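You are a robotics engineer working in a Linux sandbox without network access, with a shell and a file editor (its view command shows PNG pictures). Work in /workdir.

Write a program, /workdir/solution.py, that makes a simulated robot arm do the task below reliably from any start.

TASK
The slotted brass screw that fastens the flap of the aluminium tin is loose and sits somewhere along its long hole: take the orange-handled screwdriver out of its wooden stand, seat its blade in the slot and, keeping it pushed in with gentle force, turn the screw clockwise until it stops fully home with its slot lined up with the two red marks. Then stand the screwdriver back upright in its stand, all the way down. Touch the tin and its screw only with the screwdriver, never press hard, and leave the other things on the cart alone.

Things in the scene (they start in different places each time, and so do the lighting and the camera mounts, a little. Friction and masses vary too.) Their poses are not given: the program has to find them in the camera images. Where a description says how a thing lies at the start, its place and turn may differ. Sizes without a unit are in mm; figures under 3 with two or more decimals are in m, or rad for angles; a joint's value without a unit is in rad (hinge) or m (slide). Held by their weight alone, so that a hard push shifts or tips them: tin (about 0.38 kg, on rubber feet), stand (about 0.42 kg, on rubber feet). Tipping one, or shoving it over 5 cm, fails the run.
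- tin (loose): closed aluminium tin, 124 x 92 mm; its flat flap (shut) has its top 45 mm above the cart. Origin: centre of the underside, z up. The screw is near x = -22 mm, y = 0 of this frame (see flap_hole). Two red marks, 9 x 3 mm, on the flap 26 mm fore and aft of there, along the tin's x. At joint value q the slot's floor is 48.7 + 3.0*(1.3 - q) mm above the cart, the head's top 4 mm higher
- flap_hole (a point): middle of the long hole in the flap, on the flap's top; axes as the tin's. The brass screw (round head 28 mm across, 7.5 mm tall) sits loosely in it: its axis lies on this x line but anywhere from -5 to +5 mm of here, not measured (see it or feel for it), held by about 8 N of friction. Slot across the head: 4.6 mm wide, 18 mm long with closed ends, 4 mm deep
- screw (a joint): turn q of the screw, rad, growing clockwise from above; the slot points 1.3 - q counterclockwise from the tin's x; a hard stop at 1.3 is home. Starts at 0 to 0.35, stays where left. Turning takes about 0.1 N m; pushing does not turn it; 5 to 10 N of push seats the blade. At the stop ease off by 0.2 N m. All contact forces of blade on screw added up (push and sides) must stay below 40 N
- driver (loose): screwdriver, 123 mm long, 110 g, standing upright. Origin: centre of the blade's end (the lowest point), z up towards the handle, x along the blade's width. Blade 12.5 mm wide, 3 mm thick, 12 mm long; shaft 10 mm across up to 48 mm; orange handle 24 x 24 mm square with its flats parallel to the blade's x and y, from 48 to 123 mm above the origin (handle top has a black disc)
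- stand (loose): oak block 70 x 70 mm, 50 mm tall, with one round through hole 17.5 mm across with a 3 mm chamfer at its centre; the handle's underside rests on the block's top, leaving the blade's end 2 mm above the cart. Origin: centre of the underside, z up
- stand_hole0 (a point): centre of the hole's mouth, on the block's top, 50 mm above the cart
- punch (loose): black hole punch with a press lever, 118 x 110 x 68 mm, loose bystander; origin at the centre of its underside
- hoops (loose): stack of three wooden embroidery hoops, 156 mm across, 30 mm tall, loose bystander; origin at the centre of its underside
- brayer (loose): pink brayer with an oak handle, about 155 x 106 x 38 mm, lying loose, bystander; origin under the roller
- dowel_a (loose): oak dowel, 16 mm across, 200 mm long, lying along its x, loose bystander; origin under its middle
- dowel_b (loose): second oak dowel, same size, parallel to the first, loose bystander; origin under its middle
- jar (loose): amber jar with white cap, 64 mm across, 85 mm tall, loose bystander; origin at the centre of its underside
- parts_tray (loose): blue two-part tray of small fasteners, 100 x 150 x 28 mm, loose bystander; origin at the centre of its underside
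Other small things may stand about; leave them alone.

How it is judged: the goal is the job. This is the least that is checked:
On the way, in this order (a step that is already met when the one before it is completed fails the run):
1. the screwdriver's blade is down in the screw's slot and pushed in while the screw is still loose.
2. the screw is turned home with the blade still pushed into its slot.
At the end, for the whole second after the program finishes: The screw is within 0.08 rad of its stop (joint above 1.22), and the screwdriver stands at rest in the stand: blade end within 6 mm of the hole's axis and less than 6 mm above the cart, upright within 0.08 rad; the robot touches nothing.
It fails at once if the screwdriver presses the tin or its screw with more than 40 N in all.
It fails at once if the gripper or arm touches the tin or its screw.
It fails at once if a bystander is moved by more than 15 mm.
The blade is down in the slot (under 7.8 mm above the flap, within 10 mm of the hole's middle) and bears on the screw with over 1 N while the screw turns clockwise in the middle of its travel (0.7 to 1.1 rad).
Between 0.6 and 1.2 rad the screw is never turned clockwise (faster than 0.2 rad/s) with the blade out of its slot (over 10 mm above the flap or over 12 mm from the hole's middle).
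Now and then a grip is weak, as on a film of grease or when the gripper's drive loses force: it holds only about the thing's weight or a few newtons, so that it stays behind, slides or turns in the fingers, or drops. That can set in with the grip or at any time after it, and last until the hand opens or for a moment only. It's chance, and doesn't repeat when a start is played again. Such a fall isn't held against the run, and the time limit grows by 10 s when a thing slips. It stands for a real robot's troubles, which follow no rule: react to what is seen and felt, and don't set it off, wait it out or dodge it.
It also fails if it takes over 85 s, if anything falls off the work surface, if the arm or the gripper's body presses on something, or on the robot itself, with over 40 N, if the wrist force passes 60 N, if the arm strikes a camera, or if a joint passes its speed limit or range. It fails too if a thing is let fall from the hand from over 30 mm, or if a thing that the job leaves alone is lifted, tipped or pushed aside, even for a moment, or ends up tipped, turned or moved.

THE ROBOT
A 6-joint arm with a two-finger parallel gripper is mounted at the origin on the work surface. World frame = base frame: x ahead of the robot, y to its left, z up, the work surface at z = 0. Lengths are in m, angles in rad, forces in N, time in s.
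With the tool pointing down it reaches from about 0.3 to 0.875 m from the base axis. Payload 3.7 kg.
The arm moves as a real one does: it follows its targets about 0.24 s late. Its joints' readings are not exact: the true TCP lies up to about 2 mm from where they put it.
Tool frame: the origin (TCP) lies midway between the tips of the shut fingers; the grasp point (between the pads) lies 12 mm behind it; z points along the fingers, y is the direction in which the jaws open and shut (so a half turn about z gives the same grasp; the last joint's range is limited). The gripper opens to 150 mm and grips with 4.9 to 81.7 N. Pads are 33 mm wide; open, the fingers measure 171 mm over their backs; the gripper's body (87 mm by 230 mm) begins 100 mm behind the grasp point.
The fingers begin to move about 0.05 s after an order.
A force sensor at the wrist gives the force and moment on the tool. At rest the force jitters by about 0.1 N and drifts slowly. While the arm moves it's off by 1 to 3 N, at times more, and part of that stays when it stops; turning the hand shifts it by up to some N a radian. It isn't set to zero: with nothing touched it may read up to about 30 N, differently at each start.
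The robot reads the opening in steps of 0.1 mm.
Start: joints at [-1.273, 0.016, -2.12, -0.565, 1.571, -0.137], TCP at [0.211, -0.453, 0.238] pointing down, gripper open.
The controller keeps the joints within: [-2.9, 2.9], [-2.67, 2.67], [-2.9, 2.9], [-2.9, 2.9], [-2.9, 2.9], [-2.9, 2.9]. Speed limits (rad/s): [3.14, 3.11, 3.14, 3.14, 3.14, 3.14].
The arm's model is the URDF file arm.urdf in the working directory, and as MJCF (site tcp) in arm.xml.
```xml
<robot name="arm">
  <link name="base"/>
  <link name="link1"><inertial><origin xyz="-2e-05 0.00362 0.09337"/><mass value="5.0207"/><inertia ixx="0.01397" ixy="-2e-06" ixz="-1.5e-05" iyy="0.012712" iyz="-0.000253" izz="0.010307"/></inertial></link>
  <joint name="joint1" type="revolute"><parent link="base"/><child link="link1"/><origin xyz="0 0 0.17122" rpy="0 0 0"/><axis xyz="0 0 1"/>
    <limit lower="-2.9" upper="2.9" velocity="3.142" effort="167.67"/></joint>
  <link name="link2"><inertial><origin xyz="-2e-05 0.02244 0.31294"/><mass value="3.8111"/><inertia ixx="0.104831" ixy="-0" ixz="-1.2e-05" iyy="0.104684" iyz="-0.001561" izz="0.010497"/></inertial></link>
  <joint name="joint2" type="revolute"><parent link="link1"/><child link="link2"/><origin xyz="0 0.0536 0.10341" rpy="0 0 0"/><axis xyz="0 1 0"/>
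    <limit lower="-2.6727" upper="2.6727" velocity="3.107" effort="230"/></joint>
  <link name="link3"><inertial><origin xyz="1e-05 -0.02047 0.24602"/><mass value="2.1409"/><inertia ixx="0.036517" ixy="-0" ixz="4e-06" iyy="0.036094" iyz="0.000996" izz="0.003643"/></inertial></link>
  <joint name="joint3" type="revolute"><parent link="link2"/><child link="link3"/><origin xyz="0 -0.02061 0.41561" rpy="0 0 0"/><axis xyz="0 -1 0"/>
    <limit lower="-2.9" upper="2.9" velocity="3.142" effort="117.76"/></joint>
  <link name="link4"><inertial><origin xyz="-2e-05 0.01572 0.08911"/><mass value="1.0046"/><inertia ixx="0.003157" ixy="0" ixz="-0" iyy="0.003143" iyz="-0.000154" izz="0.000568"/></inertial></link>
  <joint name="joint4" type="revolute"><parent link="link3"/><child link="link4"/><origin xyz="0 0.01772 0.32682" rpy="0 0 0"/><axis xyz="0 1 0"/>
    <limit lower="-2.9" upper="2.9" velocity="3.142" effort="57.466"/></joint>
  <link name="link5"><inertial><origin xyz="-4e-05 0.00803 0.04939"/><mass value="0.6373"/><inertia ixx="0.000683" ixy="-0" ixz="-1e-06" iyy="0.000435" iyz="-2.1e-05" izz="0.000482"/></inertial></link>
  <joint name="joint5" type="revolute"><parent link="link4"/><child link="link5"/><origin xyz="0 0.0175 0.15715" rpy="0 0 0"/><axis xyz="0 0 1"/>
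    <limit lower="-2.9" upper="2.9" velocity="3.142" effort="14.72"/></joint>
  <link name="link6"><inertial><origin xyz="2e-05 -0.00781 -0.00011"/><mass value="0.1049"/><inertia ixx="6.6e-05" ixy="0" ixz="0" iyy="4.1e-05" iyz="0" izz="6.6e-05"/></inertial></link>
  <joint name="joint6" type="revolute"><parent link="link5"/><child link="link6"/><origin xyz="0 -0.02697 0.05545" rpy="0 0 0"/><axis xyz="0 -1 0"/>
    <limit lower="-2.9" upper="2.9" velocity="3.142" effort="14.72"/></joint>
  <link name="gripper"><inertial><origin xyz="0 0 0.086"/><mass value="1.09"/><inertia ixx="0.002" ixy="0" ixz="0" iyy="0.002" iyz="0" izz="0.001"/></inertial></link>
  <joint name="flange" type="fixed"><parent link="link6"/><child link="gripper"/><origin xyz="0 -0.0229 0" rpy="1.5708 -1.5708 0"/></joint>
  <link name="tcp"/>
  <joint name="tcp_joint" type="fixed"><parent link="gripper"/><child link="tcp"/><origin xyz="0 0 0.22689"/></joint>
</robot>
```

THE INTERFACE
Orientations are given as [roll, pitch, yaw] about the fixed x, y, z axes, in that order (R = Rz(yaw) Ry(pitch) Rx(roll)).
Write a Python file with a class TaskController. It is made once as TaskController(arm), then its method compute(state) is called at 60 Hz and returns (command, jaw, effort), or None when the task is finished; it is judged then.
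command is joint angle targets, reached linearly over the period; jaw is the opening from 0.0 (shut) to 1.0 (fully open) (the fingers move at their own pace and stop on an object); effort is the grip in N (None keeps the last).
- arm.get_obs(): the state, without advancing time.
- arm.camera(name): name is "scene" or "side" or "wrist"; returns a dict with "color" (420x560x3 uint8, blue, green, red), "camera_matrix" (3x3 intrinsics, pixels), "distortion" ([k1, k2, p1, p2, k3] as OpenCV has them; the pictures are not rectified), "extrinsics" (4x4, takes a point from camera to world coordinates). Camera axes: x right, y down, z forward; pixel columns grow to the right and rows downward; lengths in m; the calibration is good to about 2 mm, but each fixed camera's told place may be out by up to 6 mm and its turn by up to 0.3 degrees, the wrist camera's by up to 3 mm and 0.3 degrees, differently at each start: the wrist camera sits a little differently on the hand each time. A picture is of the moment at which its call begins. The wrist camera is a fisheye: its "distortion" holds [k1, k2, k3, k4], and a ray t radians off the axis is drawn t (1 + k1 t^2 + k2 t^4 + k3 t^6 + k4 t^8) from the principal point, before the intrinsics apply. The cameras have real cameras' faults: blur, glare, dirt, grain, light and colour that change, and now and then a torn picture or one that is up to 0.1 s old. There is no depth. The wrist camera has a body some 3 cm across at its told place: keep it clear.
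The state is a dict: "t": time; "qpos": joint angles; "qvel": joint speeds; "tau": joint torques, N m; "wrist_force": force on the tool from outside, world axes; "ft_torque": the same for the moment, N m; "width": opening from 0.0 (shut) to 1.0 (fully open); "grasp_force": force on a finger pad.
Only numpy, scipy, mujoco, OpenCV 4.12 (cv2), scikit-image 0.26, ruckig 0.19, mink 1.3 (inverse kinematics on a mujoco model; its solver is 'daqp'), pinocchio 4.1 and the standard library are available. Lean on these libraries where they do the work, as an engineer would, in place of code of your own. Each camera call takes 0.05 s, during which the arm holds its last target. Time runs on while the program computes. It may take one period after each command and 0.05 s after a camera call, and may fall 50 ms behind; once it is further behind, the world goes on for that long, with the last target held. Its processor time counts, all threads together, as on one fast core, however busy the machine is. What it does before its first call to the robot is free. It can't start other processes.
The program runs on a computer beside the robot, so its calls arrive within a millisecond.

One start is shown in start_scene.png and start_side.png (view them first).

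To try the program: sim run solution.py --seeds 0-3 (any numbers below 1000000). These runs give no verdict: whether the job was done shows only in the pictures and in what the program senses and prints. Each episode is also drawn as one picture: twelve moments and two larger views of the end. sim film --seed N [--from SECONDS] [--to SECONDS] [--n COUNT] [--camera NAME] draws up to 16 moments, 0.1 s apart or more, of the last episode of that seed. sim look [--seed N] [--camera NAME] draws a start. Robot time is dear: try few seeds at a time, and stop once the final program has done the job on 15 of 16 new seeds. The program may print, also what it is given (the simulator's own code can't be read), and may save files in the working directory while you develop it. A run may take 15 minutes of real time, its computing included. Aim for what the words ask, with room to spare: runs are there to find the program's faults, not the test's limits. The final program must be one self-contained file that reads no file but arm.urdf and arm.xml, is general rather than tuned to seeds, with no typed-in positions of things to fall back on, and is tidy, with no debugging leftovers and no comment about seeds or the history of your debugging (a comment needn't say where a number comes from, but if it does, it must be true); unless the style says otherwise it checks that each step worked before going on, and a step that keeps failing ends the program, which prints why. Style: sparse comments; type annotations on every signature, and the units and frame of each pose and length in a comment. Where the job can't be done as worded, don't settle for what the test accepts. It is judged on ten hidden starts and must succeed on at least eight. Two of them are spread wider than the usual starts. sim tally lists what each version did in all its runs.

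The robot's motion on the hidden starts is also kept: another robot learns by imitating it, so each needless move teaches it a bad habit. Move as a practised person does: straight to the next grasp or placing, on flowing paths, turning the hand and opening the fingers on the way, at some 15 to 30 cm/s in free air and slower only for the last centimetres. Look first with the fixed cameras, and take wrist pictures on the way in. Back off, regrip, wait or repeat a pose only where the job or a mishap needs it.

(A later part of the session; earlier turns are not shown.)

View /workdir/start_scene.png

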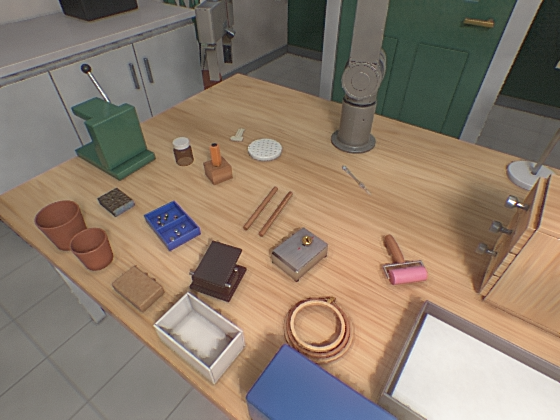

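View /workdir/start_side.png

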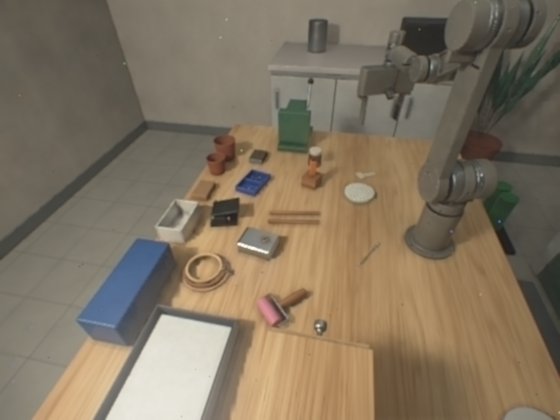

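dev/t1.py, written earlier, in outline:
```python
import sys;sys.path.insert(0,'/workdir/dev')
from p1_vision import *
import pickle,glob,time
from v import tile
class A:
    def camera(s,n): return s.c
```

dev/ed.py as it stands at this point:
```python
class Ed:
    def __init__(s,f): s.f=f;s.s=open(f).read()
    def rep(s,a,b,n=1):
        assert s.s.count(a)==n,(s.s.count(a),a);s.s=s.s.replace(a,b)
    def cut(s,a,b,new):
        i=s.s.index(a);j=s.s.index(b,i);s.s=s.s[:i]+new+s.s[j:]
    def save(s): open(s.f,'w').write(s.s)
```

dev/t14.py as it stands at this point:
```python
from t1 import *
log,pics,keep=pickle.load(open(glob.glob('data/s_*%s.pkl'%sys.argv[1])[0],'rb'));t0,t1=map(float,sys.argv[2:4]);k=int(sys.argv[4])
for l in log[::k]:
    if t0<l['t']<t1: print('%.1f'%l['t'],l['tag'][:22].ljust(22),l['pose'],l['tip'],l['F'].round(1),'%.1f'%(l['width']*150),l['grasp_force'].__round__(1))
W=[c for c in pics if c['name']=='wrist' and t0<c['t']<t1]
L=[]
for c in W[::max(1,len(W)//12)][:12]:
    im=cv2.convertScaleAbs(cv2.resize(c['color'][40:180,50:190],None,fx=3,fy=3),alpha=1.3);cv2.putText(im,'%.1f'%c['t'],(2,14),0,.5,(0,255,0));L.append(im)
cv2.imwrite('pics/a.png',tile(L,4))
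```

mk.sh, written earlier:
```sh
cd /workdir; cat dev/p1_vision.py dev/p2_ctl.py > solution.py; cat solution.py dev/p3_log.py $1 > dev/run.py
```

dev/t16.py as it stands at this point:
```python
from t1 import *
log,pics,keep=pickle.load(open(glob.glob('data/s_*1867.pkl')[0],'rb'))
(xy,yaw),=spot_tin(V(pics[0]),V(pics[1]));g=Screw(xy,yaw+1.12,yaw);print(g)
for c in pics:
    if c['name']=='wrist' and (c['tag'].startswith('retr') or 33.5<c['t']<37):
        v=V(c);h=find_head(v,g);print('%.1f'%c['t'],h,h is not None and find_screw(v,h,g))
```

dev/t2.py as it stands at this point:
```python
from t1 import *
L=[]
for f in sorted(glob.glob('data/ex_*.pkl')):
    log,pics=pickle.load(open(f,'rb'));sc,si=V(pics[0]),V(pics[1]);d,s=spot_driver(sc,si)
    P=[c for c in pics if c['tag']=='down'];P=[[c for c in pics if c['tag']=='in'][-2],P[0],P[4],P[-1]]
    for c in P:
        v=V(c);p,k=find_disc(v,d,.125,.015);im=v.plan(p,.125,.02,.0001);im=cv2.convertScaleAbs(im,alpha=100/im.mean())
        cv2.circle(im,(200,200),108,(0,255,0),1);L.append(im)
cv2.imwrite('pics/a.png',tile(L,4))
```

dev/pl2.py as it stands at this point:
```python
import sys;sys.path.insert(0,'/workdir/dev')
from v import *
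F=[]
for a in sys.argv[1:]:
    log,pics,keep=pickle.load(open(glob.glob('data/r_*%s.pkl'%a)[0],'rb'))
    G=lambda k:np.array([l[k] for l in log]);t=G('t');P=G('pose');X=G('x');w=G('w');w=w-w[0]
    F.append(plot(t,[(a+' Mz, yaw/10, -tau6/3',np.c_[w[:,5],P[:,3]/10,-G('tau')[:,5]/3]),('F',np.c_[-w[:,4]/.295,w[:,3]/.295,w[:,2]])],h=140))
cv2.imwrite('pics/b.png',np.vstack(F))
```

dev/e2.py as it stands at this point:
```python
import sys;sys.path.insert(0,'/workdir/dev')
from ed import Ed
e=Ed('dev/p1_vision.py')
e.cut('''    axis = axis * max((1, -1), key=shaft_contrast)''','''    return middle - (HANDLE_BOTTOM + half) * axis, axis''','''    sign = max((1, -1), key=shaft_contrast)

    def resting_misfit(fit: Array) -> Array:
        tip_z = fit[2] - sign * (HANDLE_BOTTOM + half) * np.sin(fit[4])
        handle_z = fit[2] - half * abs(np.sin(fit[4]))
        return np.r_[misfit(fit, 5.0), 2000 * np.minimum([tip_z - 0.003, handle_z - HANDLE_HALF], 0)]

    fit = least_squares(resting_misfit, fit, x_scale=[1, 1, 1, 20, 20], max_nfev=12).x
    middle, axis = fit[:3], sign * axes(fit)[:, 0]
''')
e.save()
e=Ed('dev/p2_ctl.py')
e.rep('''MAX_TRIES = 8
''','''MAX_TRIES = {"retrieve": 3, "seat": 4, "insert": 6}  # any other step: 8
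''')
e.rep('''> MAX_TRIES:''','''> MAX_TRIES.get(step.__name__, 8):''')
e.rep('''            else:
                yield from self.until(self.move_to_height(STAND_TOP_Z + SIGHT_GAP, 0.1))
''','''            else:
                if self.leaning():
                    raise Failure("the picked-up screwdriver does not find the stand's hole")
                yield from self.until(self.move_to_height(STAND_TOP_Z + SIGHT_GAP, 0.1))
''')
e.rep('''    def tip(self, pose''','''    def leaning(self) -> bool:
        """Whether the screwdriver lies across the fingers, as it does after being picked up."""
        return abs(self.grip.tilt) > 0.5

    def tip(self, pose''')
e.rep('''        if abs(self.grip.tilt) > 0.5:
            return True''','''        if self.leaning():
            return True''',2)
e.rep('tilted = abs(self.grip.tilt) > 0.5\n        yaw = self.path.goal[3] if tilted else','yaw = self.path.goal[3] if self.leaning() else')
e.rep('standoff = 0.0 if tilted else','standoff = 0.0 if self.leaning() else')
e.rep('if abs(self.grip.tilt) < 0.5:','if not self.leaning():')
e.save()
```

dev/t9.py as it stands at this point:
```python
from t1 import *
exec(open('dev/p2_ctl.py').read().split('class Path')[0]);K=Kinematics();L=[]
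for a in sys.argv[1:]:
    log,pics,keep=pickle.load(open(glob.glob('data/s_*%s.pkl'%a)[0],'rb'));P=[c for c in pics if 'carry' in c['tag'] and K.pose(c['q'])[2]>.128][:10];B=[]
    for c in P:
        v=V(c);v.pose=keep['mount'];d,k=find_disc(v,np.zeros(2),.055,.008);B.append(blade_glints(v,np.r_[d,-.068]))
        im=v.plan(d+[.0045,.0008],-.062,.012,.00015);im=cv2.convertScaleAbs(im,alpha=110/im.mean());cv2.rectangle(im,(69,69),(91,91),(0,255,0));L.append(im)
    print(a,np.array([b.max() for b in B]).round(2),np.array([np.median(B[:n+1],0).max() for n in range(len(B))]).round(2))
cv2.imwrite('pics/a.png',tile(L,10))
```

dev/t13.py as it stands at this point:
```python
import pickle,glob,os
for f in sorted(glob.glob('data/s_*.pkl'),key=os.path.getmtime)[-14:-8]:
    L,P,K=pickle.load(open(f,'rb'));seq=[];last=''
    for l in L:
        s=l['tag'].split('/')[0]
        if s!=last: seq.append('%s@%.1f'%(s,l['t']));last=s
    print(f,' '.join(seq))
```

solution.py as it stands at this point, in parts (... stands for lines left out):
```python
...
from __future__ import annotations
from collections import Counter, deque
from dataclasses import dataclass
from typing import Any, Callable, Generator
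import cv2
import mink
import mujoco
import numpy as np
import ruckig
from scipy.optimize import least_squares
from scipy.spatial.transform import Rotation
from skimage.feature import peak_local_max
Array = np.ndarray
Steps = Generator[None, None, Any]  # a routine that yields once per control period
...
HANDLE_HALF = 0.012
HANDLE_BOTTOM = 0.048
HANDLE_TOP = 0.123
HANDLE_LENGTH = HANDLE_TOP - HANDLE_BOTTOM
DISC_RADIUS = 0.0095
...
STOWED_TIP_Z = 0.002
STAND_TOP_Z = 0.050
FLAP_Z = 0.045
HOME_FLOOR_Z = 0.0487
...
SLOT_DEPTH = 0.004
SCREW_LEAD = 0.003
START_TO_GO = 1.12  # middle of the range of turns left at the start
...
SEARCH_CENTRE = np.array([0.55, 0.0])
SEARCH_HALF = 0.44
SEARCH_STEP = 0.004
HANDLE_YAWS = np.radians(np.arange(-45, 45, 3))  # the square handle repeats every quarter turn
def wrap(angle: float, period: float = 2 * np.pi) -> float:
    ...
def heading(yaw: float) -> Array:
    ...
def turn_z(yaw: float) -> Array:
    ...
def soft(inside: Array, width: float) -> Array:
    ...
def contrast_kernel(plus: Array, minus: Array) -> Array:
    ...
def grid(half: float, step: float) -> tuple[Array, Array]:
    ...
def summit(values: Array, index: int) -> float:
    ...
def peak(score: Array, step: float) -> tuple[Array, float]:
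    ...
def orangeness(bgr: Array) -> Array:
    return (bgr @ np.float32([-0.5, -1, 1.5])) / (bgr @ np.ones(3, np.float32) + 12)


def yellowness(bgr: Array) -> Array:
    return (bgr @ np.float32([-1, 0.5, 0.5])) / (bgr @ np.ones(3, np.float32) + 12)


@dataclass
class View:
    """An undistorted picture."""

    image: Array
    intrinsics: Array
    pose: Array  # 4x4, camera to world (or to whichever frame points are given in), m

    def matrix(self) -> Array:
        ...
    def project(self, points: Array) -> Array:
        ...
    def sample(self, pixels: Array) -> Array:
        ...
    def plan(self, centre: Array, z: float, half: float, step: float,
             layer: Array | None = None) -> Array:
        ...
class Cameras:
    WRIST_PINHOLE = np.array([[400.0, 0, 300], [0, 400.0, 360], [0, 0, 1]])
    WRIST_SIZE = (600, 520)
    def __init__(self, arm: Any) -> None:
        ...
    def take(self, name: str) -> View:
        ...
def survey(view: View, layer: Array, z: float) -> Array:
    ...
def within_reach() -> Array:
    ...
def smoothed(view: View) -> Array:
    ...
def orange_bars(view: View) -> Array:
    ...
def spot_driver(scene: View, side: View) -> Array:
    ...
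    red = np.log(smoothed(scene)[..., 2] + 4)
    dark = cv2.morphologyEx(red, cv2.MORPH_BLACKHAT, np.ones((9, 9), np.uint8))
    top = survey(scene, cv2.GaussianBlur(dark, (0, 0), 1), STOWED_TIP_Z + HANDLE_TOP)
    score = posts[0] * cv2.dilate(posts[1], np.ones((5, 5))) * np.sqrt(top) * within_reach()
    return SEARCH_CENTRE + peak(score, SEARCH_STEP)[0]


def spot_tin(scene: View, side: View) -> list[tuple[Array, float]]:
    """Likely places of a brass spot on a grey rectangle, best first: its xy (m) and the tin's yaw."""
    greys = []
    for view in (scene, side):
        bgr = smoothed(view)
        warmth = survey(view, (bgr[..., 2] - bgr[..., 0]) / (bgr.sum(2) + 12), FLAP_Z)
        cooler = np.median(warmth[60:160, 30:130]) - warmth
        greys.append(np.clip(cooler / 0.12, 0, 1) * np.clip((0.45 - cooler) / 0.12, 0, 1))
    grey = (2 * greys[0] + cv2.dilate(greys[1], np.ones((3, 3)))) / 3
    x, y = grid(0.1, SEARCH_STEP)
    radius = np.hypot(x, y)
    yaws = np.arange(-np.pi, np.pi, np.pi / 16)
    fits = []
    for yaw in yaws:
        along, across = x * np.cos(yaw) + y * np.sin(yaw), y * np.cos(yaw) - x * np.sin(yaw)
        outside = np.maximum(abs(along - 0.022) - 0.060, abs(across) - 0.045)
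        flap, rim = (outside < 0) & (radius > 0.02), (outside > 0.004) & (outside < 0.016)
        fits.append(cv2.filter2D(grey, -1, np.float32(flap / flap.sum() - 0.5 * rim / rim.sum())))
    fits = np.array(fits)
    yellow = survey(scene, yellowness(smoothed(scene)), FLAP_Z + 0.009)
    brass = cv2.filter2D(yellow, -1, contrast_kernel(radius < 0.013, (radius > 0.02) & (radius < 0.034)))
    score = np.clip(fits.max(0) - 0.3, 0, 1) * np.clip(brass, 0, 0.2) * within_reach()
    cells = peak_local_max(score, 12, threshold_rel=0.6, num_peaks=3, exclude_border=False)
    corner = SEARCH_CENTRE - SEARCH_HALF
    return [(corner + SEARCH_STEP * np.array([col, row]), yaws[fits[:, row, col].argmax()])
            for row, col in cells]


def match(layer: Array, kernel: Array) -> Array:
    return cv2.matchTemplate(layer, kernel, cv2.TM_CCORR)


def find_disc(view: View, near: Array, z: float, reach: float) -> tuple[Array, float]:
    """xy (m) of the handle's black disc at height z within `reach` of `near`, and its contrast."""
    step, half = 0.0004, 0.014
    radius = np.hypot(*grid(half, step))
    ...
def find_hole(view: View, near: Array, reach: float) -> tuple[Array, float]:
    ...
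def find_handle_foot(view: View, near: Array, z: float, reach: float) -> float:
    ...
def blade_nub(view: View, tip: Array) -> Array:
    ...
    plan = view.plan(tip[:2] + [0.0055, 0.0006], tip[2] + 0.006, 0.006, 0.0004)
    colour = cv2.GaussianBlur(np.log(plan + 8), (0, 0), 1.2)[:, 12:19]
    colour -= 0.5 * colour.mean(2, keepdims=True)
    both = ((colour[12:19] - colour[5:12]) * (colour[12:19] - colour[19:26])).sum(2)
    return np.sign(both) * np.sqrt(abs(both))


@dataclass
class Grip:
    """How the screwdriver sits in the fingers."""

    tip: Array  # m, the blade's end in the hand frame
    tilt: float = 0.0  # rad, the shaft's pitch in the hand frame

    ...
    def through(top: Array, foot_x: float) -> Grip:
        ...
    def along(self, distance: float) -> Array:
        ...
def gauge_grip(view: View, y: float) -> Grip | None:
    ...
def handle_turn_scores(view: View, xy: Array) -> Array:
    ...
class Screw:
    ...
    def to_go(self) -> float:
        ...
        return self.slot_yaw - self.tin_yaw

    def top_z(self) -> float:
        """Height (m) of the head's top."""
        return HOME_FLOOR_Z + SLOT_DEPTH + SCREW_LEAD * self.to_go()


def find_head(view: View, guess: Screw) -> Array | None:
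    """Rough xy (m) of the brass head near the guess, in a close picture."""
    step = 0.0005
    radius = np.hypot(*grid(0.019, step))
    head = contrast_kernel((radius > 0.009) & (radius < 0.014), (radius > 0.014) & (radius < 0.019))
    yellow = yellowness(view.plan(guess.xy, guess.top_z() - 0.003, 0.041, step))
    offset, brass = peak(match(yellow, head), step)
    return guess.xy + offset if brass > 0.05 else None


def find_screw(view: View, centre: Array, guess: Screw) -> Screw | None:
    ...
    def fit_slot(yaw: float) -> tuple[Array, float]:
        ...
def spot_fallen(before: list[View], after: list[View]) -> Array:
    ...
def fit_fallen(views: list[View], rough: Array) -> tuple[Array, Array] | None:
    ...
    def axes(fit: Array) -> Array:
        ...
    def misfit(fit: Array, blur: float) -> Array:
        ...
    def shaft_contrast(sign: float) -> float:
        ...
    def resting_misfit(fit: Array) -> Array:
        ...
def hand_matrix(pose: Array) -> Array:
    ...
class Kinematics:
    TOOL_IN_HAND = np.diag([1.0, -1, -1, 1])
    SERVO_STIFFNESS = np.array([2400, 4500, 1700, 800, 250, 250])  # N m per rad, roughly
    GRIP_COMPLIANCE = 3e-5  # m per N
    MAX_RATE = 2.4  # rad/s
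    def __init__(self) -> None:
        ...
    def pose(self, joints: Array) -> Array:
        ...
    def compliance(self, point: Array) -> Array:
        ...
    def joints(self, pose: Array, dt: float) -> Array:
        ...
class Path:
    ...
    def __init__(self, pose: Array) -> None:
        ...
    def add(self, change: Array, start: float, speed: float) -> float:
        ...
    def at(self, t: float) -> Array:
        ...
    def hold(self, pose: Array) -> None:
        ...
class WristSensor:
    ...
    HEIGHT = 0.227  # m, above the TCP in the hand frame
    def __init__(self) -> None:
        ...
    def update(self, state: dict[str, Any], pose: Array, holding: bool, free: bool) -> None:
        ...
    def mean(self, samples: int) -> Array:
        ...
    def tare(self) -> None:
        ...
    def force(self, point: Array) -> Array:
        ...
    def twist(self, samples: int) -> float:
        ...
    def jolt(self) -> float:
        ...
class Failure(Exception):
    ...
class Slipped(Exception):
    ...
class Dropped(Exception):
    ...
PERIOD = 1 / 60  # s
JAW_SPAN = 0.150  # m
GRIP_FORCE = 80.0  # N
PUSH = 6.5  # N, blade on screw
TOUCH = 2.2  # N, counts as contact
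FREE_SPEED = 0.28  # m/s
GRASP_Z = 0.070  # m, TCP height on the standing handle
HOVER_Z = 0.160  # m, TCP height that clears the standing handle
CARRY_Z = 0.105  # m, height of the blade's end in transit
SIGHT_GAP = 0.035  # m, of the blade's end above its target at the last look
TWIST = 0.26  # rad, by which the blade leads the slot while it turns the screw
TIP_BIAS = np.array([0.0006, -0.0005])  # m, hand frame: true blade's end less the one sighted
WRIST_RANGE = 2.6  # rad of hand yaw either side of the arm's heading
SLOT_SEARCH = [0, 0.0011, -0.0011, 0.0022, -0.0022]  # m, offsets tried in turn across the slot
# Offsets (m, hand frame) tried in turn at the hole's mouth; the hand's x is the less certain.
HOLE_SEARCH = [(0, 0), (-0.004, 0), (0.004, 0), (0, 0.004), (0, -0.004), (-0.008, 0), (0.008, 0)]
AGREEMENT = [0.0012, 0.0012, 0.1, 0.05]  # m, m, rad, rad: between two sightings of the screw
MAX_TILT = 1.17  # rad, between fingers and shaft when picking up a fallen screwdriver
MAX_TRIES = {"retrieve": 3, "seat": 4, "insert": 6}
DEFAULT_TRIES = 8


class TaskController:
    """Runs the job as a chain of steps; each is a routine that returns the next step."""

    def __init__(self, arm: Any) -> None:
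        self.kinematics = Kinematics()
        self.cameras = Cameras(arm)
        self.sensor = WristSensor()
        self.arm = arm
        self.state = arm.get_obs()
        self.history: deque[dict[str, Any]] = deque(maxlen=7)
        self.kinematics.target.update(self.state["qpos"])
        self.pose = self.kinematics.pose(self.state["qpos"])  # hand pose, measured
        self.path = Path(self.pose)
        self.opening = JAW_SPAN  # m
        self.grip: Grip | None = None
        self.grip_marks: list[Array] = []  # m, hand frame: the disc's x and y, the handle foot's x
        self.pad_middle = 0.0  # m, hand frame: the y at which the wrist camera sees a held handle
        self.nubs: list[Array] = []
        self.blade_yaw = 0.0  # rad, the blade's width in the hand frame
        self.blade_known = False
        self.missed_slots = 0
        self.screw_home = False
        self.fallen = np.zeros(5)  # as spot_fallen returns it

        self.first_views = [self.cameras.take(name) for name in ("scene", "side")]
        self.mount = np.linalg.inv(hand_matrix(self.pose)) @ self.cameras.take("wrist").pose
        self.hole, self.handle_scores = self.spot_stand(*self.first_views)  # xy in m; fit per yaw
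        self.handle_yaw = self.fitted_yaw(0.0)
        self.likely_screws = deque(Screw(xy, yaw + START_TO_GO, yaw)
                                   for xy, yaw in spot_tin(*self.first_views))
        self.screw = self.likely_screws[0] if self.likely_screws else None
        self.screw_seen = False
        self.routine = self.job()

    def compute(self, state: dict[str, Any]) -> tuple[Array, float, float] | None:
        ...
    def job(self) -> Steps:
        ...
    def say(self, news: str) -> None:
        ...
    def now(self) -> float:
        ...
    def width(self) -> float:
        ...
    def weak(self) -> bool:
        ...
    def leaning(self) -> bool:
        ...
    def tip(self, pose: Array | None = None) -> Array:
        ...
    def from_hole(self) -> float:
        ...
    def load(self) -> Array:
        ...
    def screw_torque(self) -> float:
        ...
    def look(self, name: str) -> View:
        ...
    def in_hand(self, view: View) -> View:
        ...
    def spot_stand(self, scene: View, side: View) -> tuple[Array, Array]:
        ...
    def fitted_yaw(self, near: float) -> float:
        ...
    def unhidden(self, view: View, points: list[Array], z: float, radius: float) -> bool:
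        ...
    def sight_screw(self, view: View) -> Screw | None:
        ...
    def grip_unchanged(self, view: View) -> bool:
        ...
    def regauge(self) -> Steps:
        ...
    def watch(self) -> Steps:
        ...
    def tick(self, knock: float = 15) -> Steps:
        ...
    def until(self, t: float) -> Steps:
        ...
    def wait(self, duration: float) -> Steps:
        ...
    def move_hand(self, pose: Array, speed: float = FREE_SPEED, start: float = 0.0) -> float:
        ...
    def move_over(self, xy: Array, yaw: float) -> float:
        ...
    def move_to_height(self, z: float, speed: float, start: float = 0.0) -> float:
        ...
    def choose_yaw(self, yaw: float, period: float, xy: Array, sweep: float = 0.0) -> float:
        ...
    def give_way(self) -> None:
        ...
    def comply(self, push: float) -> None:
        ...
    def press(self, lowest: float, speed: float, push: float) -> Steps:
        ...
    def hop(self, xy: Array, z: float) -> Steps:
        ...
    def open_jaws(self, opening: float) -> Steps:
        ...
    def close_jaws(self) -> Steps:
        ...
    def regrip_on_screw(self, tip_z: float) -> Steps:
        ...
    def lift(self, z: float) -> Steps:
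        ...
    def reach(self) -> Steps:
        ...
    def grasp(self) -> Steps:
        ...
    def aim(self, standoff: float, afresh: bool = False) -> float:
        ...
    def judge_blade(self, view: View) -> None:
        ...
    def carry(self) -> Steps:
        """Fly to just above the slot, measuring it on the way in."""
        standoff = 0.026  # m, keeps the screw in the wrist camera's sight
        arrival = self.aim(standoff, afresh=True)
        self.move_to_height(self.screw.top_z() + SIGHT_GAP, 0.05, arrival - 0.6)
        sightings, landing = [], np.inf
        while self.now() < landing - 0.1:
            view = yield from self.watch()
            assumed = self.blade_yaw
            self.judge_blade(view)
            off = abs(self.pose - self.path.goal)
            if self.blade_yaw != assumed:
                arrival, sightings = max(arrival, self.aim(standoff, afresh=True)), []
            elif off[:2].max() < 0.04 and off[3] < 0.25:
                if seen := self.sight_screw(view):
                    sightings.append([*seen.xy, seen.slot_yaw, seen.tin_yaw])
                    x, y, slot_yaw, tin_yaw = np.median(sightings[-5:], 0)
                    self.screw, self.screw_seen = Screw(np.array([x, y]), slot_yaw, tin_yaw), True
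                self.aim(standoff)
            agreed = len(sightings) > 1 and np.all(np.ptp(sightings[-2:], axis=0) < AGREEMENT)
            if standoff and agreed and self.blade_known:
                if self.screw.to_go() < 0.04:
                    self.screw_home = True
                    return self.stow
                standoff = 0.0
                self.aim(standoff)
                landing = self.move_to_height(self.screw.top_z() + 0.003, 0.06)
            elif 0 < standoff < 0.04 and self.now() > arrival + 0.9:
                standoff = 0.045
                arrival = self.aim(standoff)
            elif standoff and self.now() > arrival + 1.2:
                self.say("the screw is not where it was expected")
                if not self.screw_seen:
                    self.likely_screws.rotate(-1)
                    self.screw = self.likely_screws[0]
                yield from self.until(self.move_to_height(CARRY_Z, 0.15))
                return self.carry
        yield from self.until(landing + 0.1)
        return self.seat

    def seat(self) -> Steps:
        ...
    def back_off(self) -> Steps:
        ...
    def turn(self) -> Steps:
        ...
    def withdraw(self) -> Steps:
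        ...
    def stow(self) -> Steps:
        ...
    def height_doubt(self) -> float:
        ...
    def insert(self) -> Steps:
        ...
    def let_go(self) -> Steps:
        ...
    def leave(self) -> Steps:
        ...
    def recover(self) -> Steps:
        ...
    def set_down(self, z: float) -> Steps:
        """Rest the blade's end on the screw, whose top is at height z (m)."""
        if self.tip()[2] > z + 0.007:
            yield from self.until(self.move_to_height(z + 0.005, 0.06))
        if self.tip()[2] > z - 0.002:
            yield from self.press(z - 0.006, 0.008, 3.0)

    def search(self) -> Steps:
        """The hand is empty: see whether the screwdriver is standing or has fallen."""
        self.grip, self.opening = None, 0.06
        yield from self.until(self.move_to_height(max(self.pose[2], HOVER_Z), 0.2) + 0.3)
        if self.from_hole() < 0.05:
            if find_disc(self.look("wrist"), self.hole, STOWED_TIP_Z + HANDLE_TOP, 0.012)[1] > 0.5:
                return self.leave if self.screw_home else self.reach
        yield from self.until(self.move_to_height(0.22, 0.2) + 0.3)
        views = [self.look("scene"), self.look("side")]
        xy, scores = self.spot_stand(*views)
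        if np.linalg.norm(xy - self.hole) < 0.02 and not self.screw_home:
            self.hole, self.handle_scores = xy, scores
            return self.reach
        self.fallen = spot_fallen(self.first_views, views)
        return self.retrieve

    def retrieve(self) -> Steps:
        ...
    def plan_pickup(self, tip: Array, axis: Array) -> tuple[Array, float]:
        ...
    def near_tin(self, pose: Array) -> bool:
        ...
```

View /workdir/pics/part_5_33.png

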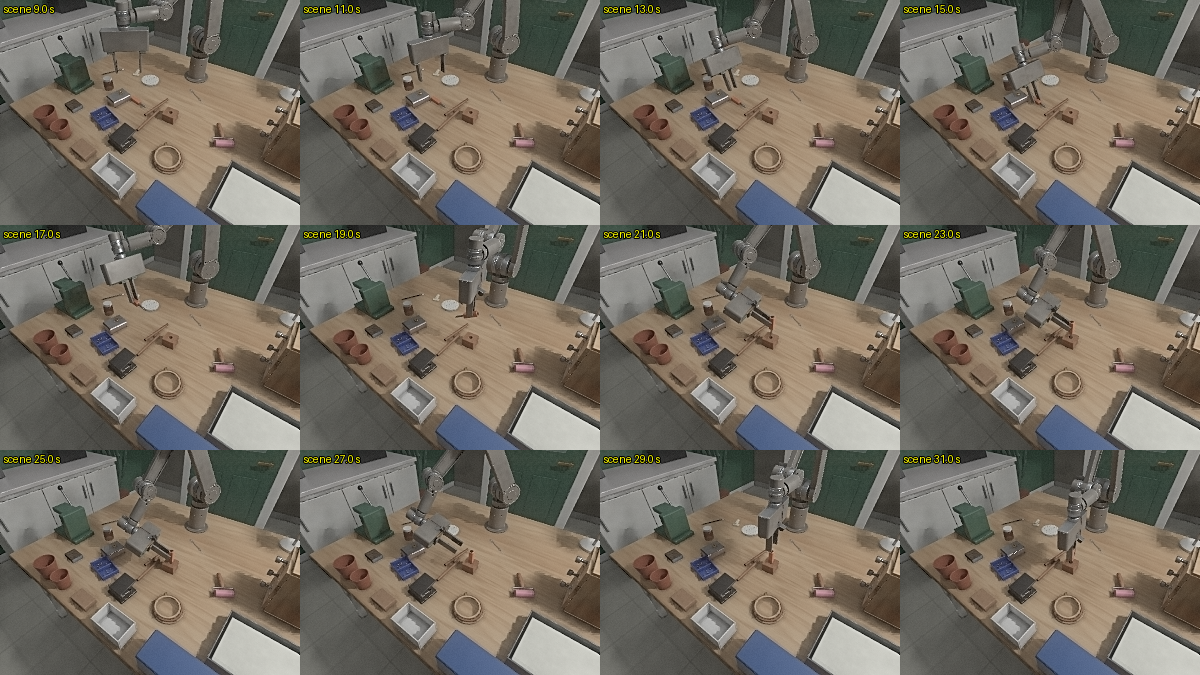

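```bash
cd /workdir; cat > dev/t16.py <<'E'
from t1 import *
log,pics,keep=pickle.load(open(glob.glob('data/s_*1867.pkl')[0],'rb'))
L=[];c0=np.array([.52,-.25])
for c in pics:
    if c['name']=='scene' or c['name']=='wrist' and (c['tag'].startswith('retr') or 5.9<c['t']<7 or int(c['t']*7)in(238,280,420)):
        im=V(c).plan(c0,.047,.12,.0008).clip(0,255).astype(np.uint8);cv2.putText(im,'%s %.1f'%(c['name'],c['t']),(2,14),0,.5,(0,255,0));cv2.circle(im,(150,150),3,(0,255,0));L.append(im)
cv2.imwrite('pics/a.png',tile(L,5))
E
python3 dev/t16.py; sim film --seed 33 --from 4 --to 19 --n 16 --camera side
```

View /workdir/pics/a.png

```text
picture: /workdir/pics/part_6_33.png
```

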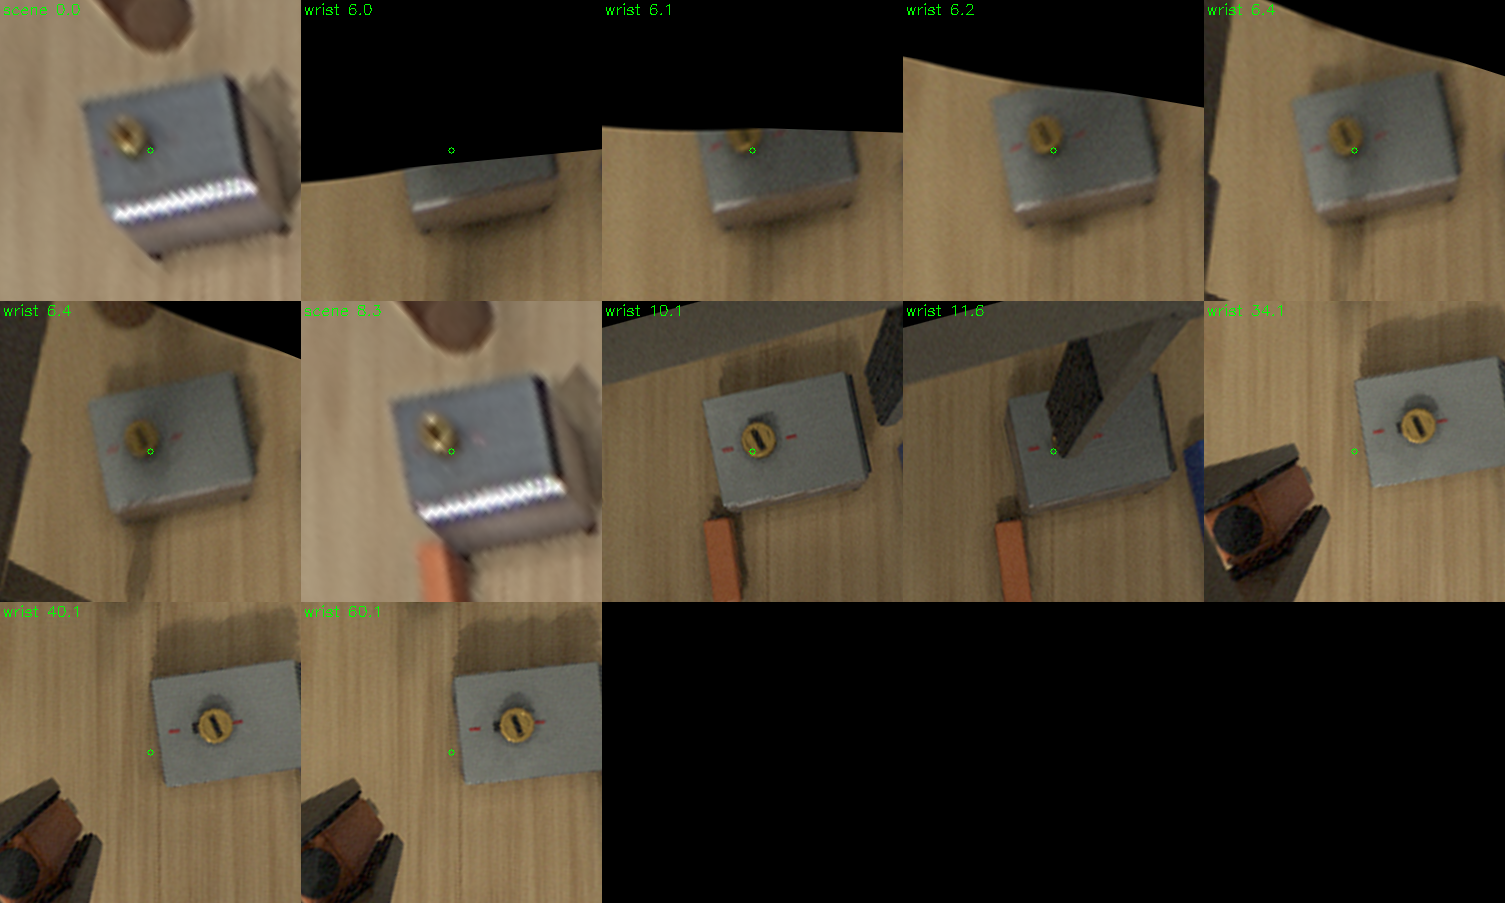

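```bash
cd /workdir; python3 - <<'E'
import sys;sys.path.insert(0,'/workdir/dev')
from ed import Ed
e=Ed('dev/p1_vision.py')
i=e.s.index('@dataclass\nclass Screw');j=e.s.index('def find_head');blk=e.s[i:j];e.s=e.s[:i]+e.s[j:]
e.rep('def spot_tin(scene: View, side: View) -> list[tuple[Array, float]]:\n    """Likely places of a brass spot on a grey rectangle, best first: its xy (m) and the tin\'s yaw."""',
 blk+'def spot_screws(scene: View, side: View, least: float) -> list[Screw]:\n    """Brass spots on grey rectangles that score at least `least`, best first."""')
e.cut('    cells = peak_local_max','\n\ndef match(','''    screws = []
    for row, col in peak_local_max(score, 12, threshold_abs=least, num_peaks=3, exclude_border=False):
        xy = SEARCH_CENTRE - SEARCH_HALF + SEARCH_STEP * np.array([col, row])
        yaw = yaws[fits[:, row, col].argmax()]
        screws.append(Screw(xy, yaw + START_TO_GO, yaw))
    return screws
''')
e.save()
e=Ed('dev/p2_ctl.py')
e.cut('        self.likely_screws = deque','        self.screw_seen = False\n        self.routine','''        self.screw = next(iter(spot_screws(*self.first_views, least=0.005)), None)
''')
e.cut('''                self.say("the screw is not where it was expected")''','''        yield from self.until(landing + 0.1)
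        return self.seat''','''                return self.relocate
''')
e.rep('''    def search(self)''','''    def relocate(self) -> Steps:
        """Look for the screw again with the fixed cameras."""
        self.say("the screw is not where it was expected")
        yield from self.until(self.move_to_height(CARRY_Z, 0.15))
        for screw in spot_screws(self.look("scene"), self.look("side"), least=0.025):
            if np.linalg.norm(screw.xy - self.screw.xy) > 0.015:
                self.screw, self.screw_seen = screw, False
                break
        return self.carry

    def search(self)''')
e.rep('{"retrieve": 3,','{"relocate": 3, "retrieve": 3,')
e.save()
e=Ed('dev/p3_log.py')
e.rep('''        keep={k''','''        for n in ('scene','side'): s._a.camera(n)
        keep={k''')
e.save()
E
cat > dev/wrong.py <<'E'
_L=TaskController
class TaskController(_L):
    def __init__(s,arm):
        super().__init__(arm)
        if s.hole[1]>0: s.screw.xy=s.screw.xy+[.04,.02];print('INJECT wrong guess')
E
sh dev/mk.sh dev/wrong.py; python3 -m pyflakes solution.py; rm data/s_*; sim run dev/run.py --seeds 46-51 | grep -v drawn
```

```text
seed 46: ran (21.01 s, 0.07 s of it while the program computed)
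  peaks (forces smoothed over 0.04 s; joint_speed as a share of its limit): {'wrist_N': 7.66, 'joint_speed': 0.21}
  printed:
     seated: depth 3.9 togo 1.05 graspyaw 0.37 blade 0.0 glint 0.20 n3 tip [  0.34  -0.63 -68.65] [0.44 0.12]
     turned: home True left 0.000 past 0.310 push [1.06 2.9  5.91 8.38] side 5.5 T med 0.095 max 0.134
    19.6 s: the screw is home and the screwdriver is back in its stand.
     seen 6.1:(0.0 -0.1 109) 6.2:(-0.1 -0.4 105) 6.4:(0.0 0.0 105) 6.5:(-0.1 -0.3 103) 6.6:(0.0 -0.3 104) 6.8:(0.2 -0.4 107)
    LOG 2510002756 reach@0.2 grasp@3.4 carry@4.5 seat@7.2 turn@8.9 withdraw@12.6 stow@13.1 insert@15.8 let_go@18.4 leave@18.6 @19.6
seed 47: ran (23.08 s, 0.07 s of it while the program computed)
  peaks (forces smoothed over 0.04 s; joint_speed as a share of its limit): {'wrist_N': 9.16, 'joint_speed': 0.21}
  printed:
    4.4 s: the grip has lost its force during 'grasp'.
     seated: depth 4.1 togo 1.10 graspyaw 0.68 blade 0.0 glint 0.24 n3 tip [ -0.18  -0.75 -68.01] [0.59 0.22]
     turned: home True left 0.000 past 0.290 push [ 1.62  3.73  7.88 10.58] side 3.2 T med 0.090 max 0.133
    21.7 s: the screw is home and the screwdriver is back in its stand.
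     seen 8.1:(0.2 0.1 115) 8.3:(0.1 0.0 110) 8.4:(0.0 0.0 109) 8.5:(0.0 -0.1 110) 8.7:(-0.2 -0.2 111) 8.8:(0.4 0.3 111)
    LOG 2510037325 reach@0.2 grasp@3.8 let_go@4.3 reach@4.6 grasp@5.1 carry@6.2 seat@9.2 turn@10.7 withdraw@14.4 stow@14.9 insert@17.9 let_go@20.4 leave@20.6 @21.6
seed 48: ran (22.16 s, 0.07 s of it while the program computed)
  peaks (forces smoothed over 0.04 s; joint_speed as a share of its limit): {'wrist_N': 8.49, 'joint_speed': 0.21}
  printed:
     seated: depth 4.4 togo 1.26 graspyaw 0.21 blade 0.0 glint 0.22 n3 tip [  0.52   0.96 -68.68] [0.53 0.3 ]
     turned: home True left 0.000 past 0.300 push [2.16 2.87 6.69 9.93] side 4.1 T med 0.095 max 0.132
    20.8 s: the screw is home and the screwdriver is back in its stand.
     seen 6.6:(0.2 0.7 127) 6.7:(0.0 0.2 126) 6.9:(0.0 0.0 124) 7.0:(-0.0 0.2 126) 7.1:(-0.3 -0.3 124) 7.3:(-0.2 0.4 128)
    LOG 2509996998 reach@0.2 grasp@3.3 carry@4.4 seat@7.6 turn@9.2 withdraw@13.2 stow@13.7 insert@17.0 let_go@19.5 leave@19.7 @20.7
seed 49: ran (29.54 s, 0.07 s of it while the program computed)
  peaks (forces smoothed over 0.04 s; joint_speed as a share of its limit): {'wrist_N': 8.64, 'joint_speed': 0.52}
  printed:
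    9.7 s: the blade is on the head, feeling for the slot.
    11.0 s: the blade is on the head, feeling for the slot.
    12.4 s: the blade has not engaged the slot.
     seated: depth 4.4 togo 0.98 graspyaw 0.21 blade 0.0 glint 0.06 n6 tip [  0.49  -1.89 -68.65] [0.56 0.24]
     turned: home True left 0.000 past 0.298 push [ 1.56  2.86  6.85 10.33] side 3.5 T med 0.089 max 0.129
    28.1 s: the screw is home and the screwdriver is back in its stand.
     seen 7.5:(0.2 -0.3 99) 7.9:(0.0 0.1 99) 8.2:(0.0 0.0 99) 8.3:(-0.5 -0.7 98) 8.4:(-0.4 -0.5 98) 14.7:(0.7 1.3 99) 14.8:(0.8 1.8 99) 14.9:(0.6 1.5 97) 15.1:(0.8 2.2 98) 15.2:(0.6 1.7 98) 15.3:(0.8 2.1 98)
    LOG 2510024721 reach@0.2 grasp@3.4 carry@4.5 seat@8.8 back_off@12.4 carry@13.0 seat@15.7 turn@17.3 withdraw@20.9 stow@21.4 insert@24.4 let_go@26.9 leave@27.1 @28.1
seed 50: ran (22.56 s, 0.06 s of it while the program computed)
  peaks (forces smoothed over 0.04 s; joint_speed as a share of its limit): {'wrist_N': 10.65, 'joint_speed': 0.39}
  printed:
     seated: depth 4.2 togo 1.28 graspyaw -0.31 blade 0.0 glint 0.28 n3 tip [ -0.12  -2.29 -68.69] [0.51 0.17]
     turned: home True left 0.000 past 0.277 push [4.22 4.89 5.77 7.94] side 2.6 T med 0.092 max 0.129
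    21.2 s: the screw is home and the screwdriver is back in its stand.
     seen 6.7:(-0.0 -1.2 125) 6.8:(-0.0 0.0 129) 7.0:(0.0 0.0 128) 7.2:(-0.2 0.4 127) 7.4:(-0.1 0.3 126) 7.5:(-0.2 0.4 128) 15.8:(0.1 -2.4 7)
    LOG 2541139769 reach@0.2 grasp@3.7 carry@4.8 seat@7.9 turn@10.6 withdraw@14.4 stow@14.9 insert@17.4 let_go@19.9 leave@20.1 @21.1
seed 51: ran (25.78 s, 0.13 s of it while the program computed)
  peaks (forces smoothed over 0.04 s; joint_speed as a share of its limit): {'wrist_N': 10.99, 'joint_speed': 0.52}
  printed:
    INJECT wrong guess
    10.7 s: the screw is not where it was expected.
     seated: depth 3.9 togo 1.17 graspyaw 0.99 blade 1.6 glint 0.02 n3 tip [  0.67  -0.23 -68.39] [ 0.42 -0.12]
     turned: home True left 0.014 past 0.243 push [ 0.83  3.13  8.24 11.64] side 3.4 T med 0.093 max 0.141
    24.4 s: the screw is home and the screwdriver is back in its stand.
     seen 11.5:(-0.2 -0.2 116) 11.6:(0.1 -0.0 117) 12.0:(0.0 0.0 117) 12.2:(-0.2 -0.3 118) 18.6:(-1.8 -2.1 -2) 18.7:(-1.9 -1.7 -3) 18.9:(-1.0 -1.7 -2) 19.0:(-1.0 -1.3 -0)
    LOG 2544086115 reach@0.2 grasp@4.1 carry@5.2 relocate@10.7 carry@11.2 seat@12.6 turn@14.0 withdraw@17.5 stow@18.0 insert@20.6 let_go@23.1 leave@23.3 @24.3
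6 run
```

```bash
cd /workdir; cat > dev/t17.py <<'E'
from t1 import *
L=[]
for f in sorted(glob.glob('data/s_*.pkl')):
    log,pics,keep=pickle.load(open(f,'rb'));S=[c for c in pics if c['name']=='scene']
    a,b=[V(c).plan(np.array([.55,0]),.02,.42,.002) for c in (S[0],S[-1])]
    a,b=[x/x.mean((0,1))*128 for x in (a,b)]
    im=np.dstack([a[...,1],a[...,1],b[...,1]]).clip(0,255).astype(np.uint8);cv2.putText(im,f[-8:-4],(2,14),0,.5,(0,255,0));L.append(im)
cv2.imwrite('pics/b.png',tile(L,3))
E
python3 dev/t17.py; python3 dev/t14.py 4721 4.8 6.6 100 >/dev/null
```

View /workdir/pics/a.png

View /workdir/pics/b.png

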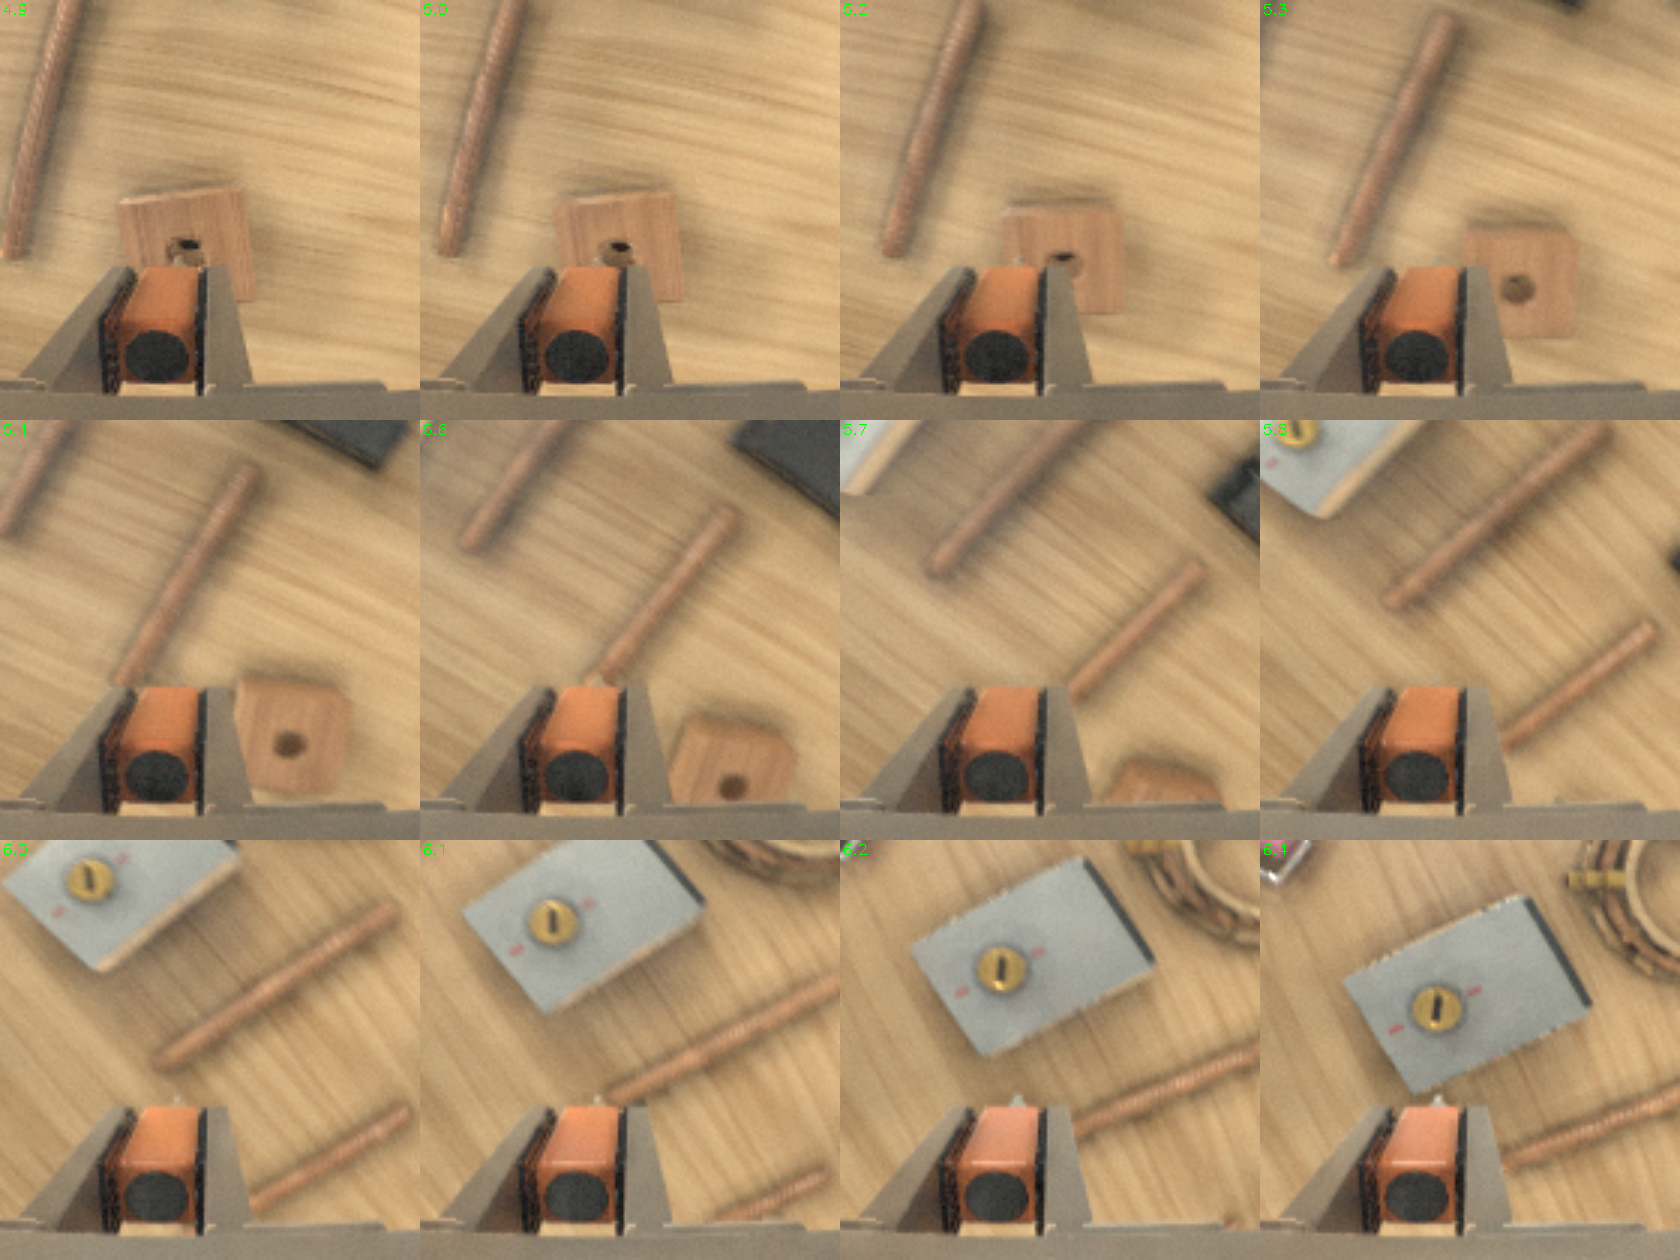

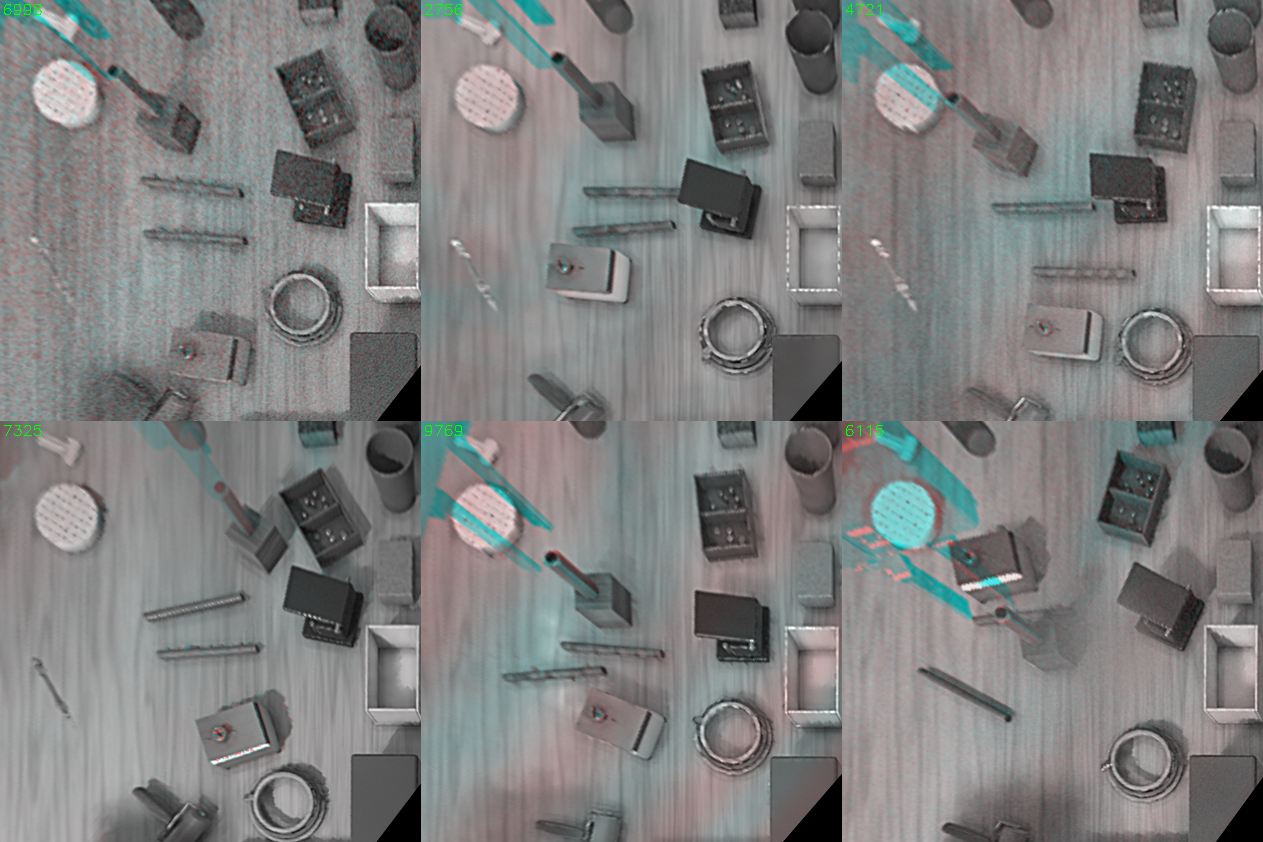

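```bash
cd /workdir; cat > dev/t18.py <<'E'
from t1 import *
for f in sorted(glob.glob('data/s_*.pkl')):
    log,pics,keep=pickle.load(open(f,'rb'));N=[];out=[]
    tips=[l for l in log if l['tag'].startswith('seat')][0];t1=tips['t']
    W=[c for c in pics if c['name']=='wrist' and c['tag'].startswith(('carry','grasp')) and c['t']<t1]
    v=V(W[2]);v.pose=keep['mount'];d,_=find_disc(v,np.zeros(2),.0545,.006)
    tip=np.array([d[0]+.0006,d[1]-.0005,-.0686])
    for c in W:
        l=min(log,key=lambda l:abs(l['t']-c['t']))
        if np.linalg.norm(l['tip'][:2]-keep['hole'])<.02: continue
        v=V(c);v.pose=keep['mount'];N.append(blade_nub(v,tip))
        if len(N)>=3: out.append('%d(%d)'%(100*np.median(N[-4:],0).max(),1e3*np.linalg.norm(l['tip'][:2]-tips['tip'][:2])))
    print(f[-8:-4],' '.join(out))
E
python3 dev/t18.py
```

```text
6998 22(377) 18(341) 18(304) 16(267) 21(230) 21(193) 19(156) 22(119) 22(86) 26(60) 34(45) 45(38) 45(34) 43(29) 42(20) 42(10) 55(3)
2756 19(234) 18(199) 18(162) 23(125) 30(90) 40(60) 52(40) 52(31) 51(27) 52(23) 52(17) 61(9) 71(3)
4721 4(293) 8(257) 4(221) 6(183) 10(146) 14(109) 24(75) 29(49) 29(32) 27(23) 25(20) 23(19) 21(22) 20(26) 20(30) 21(34) 30(37) 38(38) 39(39) 39(39) 39(38) 34(36) 28(29) 24(18) 24(7)
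7325 15(307) 17(271) 19(234) 14(198) 18(161) 18(124) 19(88) 22(59) 30(39) 30(30) 25(26) 17(23) 17(17) 16(9) 19(3)
9769 26(160) 27(137) 29(113) 29(90) 31(67) 31(47) 26(33) 38(24) 42(22) 42(23) 46(24) 47(23) 47(17) 52(9) 60(3)
6115 2(115) 1(82) 0(53) 0(33) 0(25) 3(21) 0(18) -3(18) 1(19) 2(22) 1(27) 1(31) 1(35) 3(38) 3(39) 4(40) 4(40) 4(41) 3(41) 1(41) 1(41) 2(41) 2(41) 2(42) 3(45) 2(49) -2(51) -3(52) 1(53) 3(53) 5(53) 5(53) 5(53) 6(53) 7(53) 8(53) 10(53) 10(52) 8(47) 6(38) 3(28) 2(17) 2(7)
```

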